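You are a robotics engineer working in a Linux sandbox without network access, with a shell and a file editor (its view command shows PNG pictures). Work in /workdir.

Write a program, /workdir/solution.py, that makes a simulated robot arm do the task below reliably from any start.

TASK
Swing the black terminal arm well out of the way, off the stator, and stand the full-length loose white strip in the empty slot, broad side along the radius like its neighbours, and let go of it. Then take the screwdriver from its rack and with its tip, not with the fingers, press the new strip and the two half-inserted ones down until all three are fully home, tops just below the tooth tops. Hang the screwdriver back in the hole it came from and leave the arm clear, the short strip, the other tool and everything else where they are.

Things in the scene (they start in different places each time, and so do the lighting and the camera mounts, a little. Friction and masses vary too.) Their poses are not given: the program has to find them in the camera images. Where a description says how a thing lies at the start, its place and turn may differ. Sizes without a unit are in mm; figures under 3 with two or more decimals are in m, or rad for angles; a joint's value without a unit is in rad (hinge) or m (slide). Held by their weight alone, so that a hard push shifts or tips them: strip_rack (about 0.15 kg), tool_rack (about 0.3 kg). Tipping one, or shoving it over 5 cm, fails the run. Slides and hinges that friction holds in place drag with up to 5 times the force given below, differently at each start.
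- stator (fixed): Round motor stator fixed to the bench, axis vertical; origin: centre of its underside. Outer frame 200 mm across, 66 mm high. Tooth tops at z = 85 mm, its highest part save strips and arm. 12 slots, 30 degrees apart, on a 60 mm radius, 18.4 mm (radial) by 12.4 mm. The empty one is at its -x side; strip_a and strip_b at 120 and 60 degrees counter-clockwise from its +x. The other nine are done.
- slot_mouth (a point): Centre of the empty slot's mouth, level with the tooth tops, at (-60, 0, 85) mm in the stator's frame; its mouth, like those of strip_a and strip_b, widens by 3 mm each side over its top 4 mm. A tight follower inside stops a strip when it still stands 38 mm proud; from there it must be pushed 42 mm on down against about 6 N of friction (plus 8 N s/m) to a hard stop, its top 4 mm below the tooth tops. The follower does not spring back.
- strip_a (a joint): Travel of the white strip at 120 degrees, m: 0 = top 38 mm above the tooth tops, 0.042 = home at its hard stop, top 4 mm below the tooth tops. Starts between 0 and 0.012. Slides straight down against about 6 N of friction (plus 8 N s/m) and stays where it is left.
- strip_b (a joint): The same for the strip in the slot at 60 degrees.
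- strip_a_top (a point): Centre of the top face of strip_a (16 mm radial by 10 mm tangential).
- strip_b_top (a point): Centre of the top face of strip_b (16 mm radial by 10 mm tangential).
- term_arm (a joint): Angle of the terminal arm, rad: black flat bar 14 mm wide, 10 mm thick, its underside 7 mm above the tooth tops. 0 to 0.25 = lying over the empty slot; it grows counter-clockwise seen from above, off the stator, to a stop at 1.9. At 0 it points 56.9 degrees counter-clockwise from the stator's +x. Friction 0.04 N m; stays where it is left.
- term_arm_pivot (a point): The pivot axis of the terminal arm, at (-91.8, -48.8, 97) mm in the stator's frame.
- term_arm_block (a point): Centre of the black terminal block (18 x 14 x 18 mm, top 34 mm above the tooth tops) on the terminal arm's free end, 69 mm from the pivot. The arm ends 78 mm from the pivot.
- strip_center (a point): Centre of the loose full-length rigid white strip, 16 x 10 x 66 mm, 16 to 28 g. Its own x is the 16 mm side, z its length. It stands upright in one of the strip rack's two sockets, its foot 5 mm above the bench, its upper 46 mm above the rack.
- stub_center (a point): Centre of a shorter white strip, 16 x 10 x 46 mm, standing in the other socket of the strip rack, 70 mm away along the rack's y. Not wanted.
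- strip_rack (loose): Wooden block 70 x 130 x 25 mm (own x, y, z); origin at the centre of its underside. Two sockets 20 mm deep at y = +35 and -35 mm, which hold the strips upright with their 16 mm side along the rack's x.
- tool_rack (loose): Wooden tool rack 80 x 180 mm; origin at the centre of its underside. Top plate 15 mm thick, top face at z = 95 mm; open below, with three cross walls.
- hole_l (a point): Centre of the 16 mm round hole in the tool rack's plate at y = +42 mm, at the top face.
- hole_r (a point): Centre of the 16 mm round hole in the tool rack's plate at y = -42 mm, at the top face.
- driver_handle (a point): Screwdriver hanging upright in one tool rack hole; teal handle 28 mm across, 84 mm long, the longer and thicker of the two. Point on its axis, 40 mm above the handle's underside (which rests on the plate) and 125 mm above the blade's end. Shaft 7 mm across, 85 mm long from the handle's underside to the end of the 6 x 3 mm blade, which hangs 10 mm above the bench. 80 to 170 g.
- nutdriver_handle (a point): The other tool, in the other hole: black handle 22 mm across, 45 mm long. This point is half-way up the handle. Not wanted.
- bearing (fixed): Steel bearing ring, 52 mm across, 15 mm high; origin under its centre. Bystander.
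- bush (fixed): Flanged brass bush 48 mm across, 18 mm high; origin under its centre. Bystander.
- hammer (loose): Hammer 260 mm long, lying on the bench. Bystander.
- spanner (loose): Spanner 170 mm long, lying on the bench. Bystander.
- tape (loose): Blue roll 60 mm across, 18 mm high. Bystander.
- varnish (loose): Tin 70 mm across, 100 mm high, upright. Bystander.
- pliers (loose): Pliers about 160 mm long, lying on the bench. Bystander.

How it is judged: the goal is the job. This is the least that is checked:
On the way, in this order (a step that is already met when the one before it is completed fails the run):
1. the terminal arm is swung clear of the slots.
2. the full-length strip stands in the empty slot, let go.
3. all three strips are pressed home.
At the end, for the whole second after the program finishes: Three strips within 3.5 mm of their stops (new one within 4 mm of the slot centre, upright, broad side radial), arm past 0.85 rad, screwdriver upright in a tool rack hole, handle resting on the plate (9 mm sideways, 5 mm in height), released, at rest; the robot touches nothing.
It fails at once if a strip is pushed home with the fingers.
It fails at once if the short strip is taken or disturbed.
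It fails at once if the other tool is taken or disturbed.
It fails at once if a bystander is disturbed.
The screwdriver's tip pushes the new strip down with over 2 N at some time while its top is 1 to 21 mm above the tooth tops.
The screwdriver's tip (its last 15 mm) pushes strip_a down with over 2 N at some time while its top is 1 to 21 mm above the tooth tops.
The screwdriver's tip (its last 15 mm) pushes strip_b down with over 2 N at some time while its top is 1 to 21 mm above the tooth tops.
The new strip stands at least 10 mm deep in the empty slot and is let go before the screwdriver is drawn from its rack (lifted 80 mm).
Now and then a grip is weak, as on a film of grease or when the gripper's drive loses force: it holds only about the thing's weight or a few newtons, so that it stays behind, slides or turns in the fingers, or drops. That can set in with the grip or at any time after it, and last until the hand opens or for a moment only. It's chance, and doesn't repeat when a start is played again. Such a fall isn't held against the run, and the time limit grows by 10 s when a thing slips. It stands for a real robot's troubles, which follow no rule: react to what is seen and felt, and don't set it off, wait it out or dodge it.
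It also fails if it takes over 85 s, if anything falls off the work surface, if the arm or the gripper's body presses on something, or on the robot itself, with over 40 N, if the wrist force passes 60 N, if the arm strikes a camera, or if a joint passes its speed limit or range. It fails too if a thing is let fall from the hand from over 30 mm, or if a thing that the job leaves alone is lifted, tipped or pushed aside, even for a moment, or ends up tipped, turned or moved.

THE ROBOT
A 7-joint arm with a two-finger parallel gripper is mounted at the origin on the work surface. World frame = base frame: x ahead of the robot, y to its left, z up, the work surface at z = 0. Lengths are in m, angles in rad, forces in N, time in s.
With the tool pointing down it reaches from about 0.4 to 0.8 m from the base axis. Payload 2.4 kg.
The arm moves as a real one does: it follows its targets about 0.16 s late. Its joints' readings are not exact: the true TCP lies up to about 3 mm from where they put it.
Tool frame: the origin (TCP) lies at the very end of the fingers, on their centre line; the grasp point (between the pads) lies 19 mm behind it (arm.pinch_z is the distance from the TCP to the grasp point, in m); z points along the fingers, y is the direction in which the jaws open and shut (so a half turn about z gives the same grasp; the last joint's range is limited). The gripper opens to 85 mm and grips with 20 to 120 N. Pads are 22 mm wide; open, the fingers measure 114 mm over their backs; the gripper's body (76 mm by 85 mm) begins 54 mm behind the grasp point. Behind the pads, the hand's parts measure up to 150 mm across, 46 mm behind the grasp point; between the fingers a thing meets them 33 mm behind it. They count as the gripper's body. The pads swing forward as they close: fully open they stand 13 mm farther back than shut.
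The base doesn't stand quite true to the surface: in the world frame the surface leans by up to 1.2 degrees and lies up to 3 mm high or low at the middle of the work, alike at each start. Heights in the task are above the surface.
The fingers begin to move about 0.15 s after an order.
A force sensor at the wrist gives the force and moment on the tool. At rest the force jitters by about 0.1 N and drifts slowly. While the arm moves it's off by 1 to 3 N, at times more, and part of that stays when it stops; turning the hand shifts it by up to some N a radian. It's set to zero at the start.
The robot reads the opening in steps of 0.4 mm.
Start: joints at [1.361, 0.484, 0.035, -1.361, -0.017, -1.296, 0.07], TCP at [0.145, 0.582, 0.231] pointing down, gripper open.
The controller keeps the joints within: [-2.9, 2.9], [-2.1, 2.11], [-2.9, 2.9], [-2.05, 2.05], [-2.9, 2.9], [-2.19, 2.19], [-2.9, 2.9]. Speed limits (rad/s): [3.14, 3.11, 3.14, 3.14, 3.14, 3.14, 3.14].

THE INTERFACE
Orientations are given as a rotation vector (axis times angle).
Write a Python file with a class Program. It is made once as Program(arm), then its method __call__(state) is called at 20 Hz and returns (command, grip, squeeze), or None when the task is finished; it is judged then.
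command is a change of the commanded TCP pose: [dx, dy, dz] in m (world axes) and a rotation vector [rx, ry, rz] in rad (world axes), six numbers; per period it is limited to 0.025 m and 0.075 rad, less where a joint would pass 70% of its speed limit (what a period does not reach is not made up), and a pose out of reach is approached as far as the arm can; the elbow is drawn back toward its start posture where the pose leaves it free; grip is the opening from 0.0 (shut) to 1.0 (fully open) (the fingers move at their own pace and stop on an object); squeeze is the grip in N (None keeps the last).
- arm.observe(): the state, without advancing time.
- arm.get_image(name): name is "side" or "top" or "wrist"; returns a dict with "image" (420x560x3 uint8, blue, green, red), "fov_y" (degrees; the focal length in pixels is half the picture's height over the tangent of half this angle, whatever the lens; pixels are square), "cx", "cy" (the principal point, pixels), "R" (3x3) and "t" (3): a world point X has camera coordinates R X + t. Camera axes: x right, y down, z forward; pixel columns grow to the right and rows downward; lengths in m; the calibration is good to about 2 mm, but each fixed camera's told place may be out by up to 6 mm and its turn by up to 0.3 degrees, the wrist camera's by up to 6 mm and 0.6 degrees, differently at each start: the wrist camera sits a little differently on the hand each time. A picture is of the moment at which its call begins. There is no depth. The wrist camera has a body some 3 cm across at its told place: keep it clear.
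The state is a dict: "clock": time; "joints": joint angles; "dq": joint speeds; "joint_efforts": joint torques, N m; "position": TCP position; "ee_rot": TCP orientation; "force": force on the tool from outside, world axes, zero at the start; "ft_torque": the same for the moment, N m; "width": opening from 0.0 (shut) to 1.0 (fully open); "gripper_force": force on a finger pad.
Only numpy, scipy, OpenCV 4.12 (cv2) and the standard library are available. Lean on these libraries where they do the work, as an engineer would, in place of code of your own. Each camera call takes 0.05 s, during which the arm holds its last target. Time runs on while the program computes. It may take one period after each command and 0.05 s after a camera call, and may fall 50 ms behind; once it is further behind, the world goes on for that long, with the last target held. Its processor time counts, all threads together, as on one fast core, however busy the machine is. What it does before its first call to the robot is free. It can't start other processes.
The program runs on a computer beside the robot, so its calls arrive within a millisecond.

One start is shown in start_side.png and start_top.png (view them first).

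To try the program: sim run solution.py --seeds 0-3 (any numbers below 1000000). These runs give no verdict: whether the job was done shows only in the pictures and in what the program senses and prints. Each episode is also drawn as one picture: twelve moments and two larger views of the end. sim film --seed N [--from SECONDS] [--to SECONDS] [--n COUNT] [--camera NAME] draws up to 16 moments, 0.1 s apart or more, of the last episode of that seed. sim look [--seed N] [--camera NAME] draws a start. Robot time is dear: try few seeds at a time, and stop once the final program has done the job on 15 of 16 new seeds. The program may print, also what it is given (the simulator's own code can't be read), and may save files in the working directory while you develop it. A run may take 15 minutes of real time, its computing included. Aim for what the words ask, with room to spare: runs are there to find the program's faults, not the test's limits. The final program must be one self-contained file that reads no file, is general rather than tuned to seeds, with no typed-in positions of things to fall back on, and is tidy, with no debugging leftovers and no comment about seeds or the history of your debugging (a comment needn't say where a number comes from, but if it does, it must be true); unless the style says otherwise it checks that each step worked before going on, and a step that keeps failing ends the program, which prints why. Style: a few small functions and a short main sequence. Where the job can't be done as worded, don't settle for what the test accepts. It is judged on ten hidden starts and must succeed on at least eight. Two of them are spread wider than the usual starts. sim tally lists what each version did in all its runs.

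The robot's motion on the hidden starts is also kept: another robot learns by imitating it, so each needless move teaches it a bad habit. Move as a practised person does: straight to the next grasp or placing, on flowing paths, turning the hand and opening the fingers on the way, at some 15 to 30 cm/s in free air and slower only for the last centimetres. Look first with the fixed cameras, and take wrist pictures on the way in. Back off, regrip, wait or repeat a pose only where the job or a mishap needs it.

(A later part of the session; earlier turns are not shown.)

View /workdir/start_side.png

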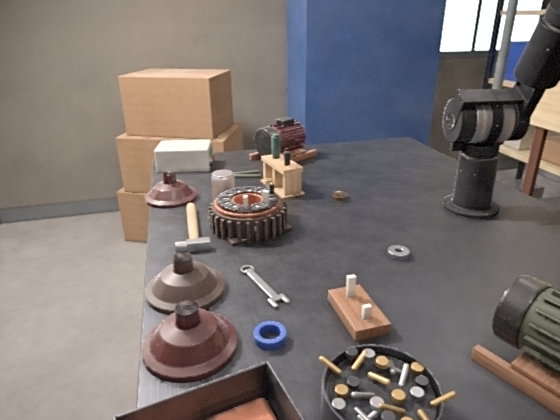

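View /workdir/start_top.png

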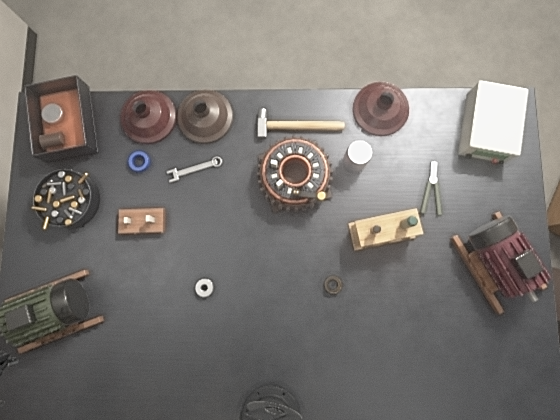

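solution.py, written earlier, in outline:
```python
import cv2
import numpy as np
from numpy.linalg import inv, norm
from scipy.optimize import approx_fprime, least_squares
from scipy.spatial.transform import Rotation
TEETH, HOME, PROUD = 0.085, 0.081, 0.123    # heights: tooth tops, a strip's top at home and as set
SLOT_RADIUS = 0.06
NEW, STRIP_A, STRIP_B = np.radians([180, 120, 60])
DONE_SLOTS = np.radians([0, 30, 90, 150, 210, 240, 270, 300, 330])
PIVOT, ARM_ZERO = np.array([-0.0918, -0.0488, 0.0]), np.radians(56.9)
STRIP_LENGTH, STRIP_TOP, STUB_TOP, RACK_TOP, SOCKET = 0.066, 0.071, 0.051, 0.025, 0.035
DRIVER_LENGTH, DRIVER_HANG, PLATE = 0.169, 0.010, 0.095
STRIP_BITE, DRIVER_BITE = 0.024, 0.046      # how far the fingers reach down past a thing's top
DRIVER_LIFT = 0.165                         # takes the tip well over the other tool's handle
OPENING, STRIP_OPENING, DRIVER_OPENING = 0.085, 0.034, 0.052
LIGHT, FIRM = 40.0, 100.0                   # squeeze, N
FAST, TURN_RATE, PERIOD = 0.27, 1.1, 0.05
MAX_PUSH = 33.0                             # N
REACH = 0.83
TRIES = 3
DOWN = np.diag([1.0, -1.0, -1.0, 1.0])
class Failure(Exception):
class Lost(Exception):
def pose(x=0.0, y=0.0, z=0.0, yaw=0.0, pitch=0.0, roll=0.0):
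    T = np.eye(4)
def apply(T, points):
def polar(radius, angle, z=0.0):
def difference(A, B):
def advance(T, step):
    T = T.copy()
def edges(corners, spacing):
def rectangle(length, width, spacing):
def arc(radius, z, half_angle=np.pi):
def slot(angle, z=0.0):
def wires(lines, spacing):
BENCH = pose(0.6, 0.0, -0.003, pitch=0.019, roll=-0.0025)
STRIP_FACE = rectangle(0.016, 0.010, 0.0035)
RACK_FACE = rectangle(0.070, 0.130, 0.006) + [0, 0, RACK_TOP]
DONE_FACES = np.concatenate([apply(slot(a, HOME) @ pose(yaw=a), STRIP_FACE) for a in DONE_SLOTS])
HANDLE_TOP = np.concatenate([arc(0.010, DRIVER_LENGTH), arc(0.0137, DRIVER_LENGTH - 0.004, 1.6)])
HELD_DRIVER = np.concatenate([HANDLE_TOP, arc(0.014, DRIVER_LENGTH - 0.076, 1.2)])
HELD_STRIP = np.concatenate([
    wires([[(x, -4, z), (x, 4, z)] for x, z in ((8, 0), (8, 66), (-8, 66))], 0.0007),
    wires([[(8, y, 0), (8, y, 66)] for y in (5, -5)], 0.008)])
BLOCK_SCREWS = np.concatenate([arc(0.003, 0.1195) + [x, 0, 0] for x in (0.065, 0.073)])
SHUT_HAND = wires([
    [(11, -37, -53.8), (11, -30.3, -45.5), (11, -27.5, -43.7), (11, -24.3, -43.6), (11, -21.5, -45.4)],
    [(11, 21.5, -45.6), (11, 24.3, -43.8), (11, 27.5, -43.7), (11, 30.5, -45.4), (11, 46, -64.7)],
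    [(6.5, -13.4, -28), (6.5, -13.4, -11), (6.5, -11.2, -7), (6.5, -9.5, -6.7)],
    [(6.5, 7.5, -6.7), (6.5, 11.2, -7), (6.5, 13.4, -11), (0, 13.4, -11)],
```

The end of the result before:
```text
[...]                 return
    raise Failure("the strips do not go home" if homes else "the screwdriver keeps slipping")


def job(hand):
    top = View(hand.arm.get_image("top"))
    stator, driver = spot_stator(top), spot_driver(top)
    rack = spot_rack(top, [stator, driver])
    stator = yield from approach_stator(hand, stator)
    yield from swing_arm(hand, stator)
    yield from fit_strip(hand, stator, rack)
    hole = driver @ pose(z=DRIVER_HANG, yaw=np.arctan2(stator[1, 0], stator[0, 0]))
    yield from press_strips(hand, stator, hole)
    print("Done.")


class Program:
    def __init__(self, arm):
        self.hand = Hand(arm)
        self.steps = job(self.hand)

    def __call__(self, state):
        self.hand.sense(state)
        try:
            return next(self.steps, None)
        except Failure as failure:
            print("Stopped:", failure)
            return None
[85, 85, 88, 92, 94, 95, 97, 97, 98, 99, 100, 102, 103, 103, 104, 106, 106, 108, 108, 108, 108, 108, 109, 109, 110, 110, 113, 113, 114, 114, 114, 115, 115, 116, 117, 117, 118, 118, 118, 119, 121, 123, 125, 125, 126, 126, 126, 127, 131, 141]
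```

```bash
cd /workdir; cat > reach.py <<'E'
def job(hand):
    np.set_printoptions(precision=1,suppress=True,linewidth=200)
    hand.opening=0
    for x,z,yaw in [(.7,.27,0),(.76,.27,0),(.79,.27,0),(.82,.27,0),(.85,.27,0),(.6,.27,0),(.36,.25,0),(.33,.17,1),(.3,.17,1),(.3,.09,1),(.3,.25,1),(.36,.3,0),(.33,.3,0),(.55,.3,0)]:
        yield from hand.move(above(pose(x,0,0,yaw),z)); yield from hand.wait(.4)
        print(x,z,difference(hand.sent,hand.pose)*1e3,hand.arm.observe()['joints'])
E
cat solution.py reach.py > probe2.py; sim run probe2.py --seeds 5
```

```text
seed 5: ran (19.75 s)
  peaks (forces smoothed over 0.04 s; joint_speed as a share of its limit): {'wrist_N': 1.29, 'joint_speed': 0.68}
  printed:
    0.7 0.27 [ 0.3  1.1  0.5  0.1 -1.4  0.9] [ 0.1  0.8 -0.1 -0.8  0.1 -1.5  0. ]
    0.76 0.27 [-0.3  0.5  0.3 -0.4 -0.1  0.1] [ 0.   0.9  0.  -0.5 -0.  -1.7  0.1]
    0.79 0.27 [-4.3  1.1  1.8 -1.7 -2.4  3.1] [ 0.   1.1  0.2 -0.1 -0.2 -1.9  0.1]
    0.82 0.27 [-31.5  -4.5  -8.7   3.3  18.1  -5. ] [-0.1  1.1  0.8 -0.2 -0.7 -1.9  0.1]
    0.85 0.27 [-55.5  -3.  -19.4  -1.8  30.9   4. ] [-0.2  1.1  1.4 -0.3 -1.2 -2.   0.1]
    0.6 0.27 [-56.   -2.5 -21.5  -1.   34.9   5.2] [-0.5  0.3  0.7 -1.6 -0.2 -1.3  0.2]
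    0.36 0.25 [-43.7  -0.9 -19.5   0.9  31.9   6.1] [ 0.4 -0.1 -0.3 -2.  -0.  -1.2  0.1]
    0.33 0.17 [ -43.    -1.9  -11.2  -28.7   29.6 -118. ] [ 1.2  0.8 -1.5 -2.   0.8 -1.2 -1.5]
    0.3 0.17 [ -27.9   -4.3   -4.5  -26.    48.8 -133.7] [ 1.   1.2 -1.7 -2.   1.1 -1.5 -1.9]
    0.3 0.09 [  -2.6   -4.4    7.3  -29.1   67.9 -134.7] [ 1.   1.3 -1.6 -2.   1.3 -1.5 -1.9]
    0.3 0.25 [  -2.9   -4.2    6.7  -28.8   68.9 -135.3] [ 1.1  1.  -1.8 -1.8  0.9 -1.6 -1.7]
    0.36 0.3 [  -1.7   -4.2    7.8   41.    59.7 -133.3] [ 1.   0.7 -1.6 -1.6  0.7 -1.6 -0.5]
    0.33 0.3 [  -1.9   -4.1    7.4   41.5   60.3 -134. ] [ 1.2  0.5 -1.5 -1.7  0.6 -1.5 -0.3]
    0.55 0.3 [  -2.4   -3.6    7.5   41.9   60.2 -133.2] [ 0.4  0.6 -0.7 -1.2  0.4 -1.6 -0.1]
seed 5 drawn, picture: /workdir/pics/film_71_5.png
1 run
```

```bash
cd /workdir; cat > t16.py <<'E'
from solution import *
import pickle,glob
np.set_printoptions(precision=2,suppress=True,linewidth=200)
D=[]
for f in sorted(glob.glob('d/r_*.pkl')):
    shots,log,cal,loc=pickle.load(open(f,'rb'))
    t=np.array([l[0]['clock'] for l in log]); T0=DOWN
    S=np.array([difference(T0,l[1]) for l in log]); P=np.array([difference(T0,advance(np.eye(4),np.r_[l[0]['position'],l[0]['ee_rot']])) for l in log])
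    ok=np.array([norm(l[0]['force'])<4 and 'push' not in l[2] for l in log]); g=[i for i,l in enumerate(log) if 'stand_strip/grip' in l[2]]
    D.append((t,S,P,ok))
    if g and norm(loc['stator'][:2,3])<.53: print(f,norm(loc['stator'][:2,3]).round(3),(P-S)[g[-1]]*1e3,min(l[0]['joints'][3] for l in log))
for ds in ([.14],[.15],[.16],[.11,.19],[.1,.2],[.115,.195],[.105,.205]):
    E=[];V=[]
    for t,S,P,ok in D:
        ts=t[1:]-.05
        pred=np.mean([np.array([np.interp(t-d,ts,s) for s in S[:-1].T]).T for d in ds],0); E.append((P-pred)[ok]); V.append(norm((S-pred)[ok][:,:3],axis=1))
    E=np.vstack(E);V=np.hstack(V); e=norm(E[:,:3],axis=1)*1e3; r=norm(E[:,3:],axis=1)*1e3
    print(ds,[np.percentile(e[m],[50,95,100]) for m in (V<.012,V>.012)],np.percentile(r,[50,95,100]))
E
python3 t16.py
```

```text
d/r_0383.pkl 0.493 [ 0.17  0.31  0.47  0.19 -0.8  -0.08] -1.9670558711274333
d/r_2016.pkl 0.502 [ 0.19  0.35  0.43  0.05 -1.04 -0.07] -2.002294753751575
d/r_2880.pkl 0.52 [-0.14  0.25  0.36  0.48 -0.1  -0.34] -1.9379592747406427
d/r_3208.pkl 0.493 [ 0.03  0.36  0.41  0.09 -0.63 -0.08] -1.9918171015024557
d/r_3658.pkl 0.496 [-0.09  0.33  0.35  0.33 -0.41 -0.13] -1.9852869428696027
d/r_4393.pkl 0.519 [-0.05  0.34  0.36  0.02 -0.47 -0.09] -1.970235285101691
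d/r_5810.pkl 0.526 [-0.22  0.4   0.27 -0.03 -0.04 -0.21] -1.9773054576426499
d/r_6772.pkl 0.522 [ 0.2   0.32  0.47  0.08 -0.86 -0.13] -1.9542507056826082
d/r_8020.pkl 0.506 [ 0.13  0.32  0.46  0.25 -0.8  -0.12] -1.8940997613859851
d/r_8841.pkl 0.493 [ 0.15  0.32  0.47  0.13 -0.83 -0.09] -1.9662450422620754
[0.14] [array([ 3.5 ,  9.93, 16.5 ]), array([13.91, 17.95, 22.21])] [ 2.66 34.   71.07]
[0.15] [array([ 3.07,  8.88, 14.7 ]), array([11.63, 15.3 , 19.49])] [ 2.64 28.39 67.05]
[0.16] [array([ 2.52,  6.21, 12.2 ]), array([ 9.52, 12.62, 16.12])] [ 2.62 22.88 57.15]
[0.11, 0.19] [array([ 2.74,  6.83, 13.8 ]), array([11.63, 15.23, 19.63])] [ 2.65 28.11 58.45]
[0.1, 0.2] [array([ 2.75,  6.63, 13.8 ]), array([11.61, 15.23, 20.12])] [ 2.65 28.06 58.45]
[0.115, 0.195] [array([ 2.55,  6.11, 11.52]), array([10.49, 13.88, 18.19])] [ 2.64 25.27 52.84]
[0.105, 0.205] [array([ 2.52,  5.96, 11.1 ]), array([10.5 , 13.88, 18.68])] [ 2.64 25.25 52.84]
```

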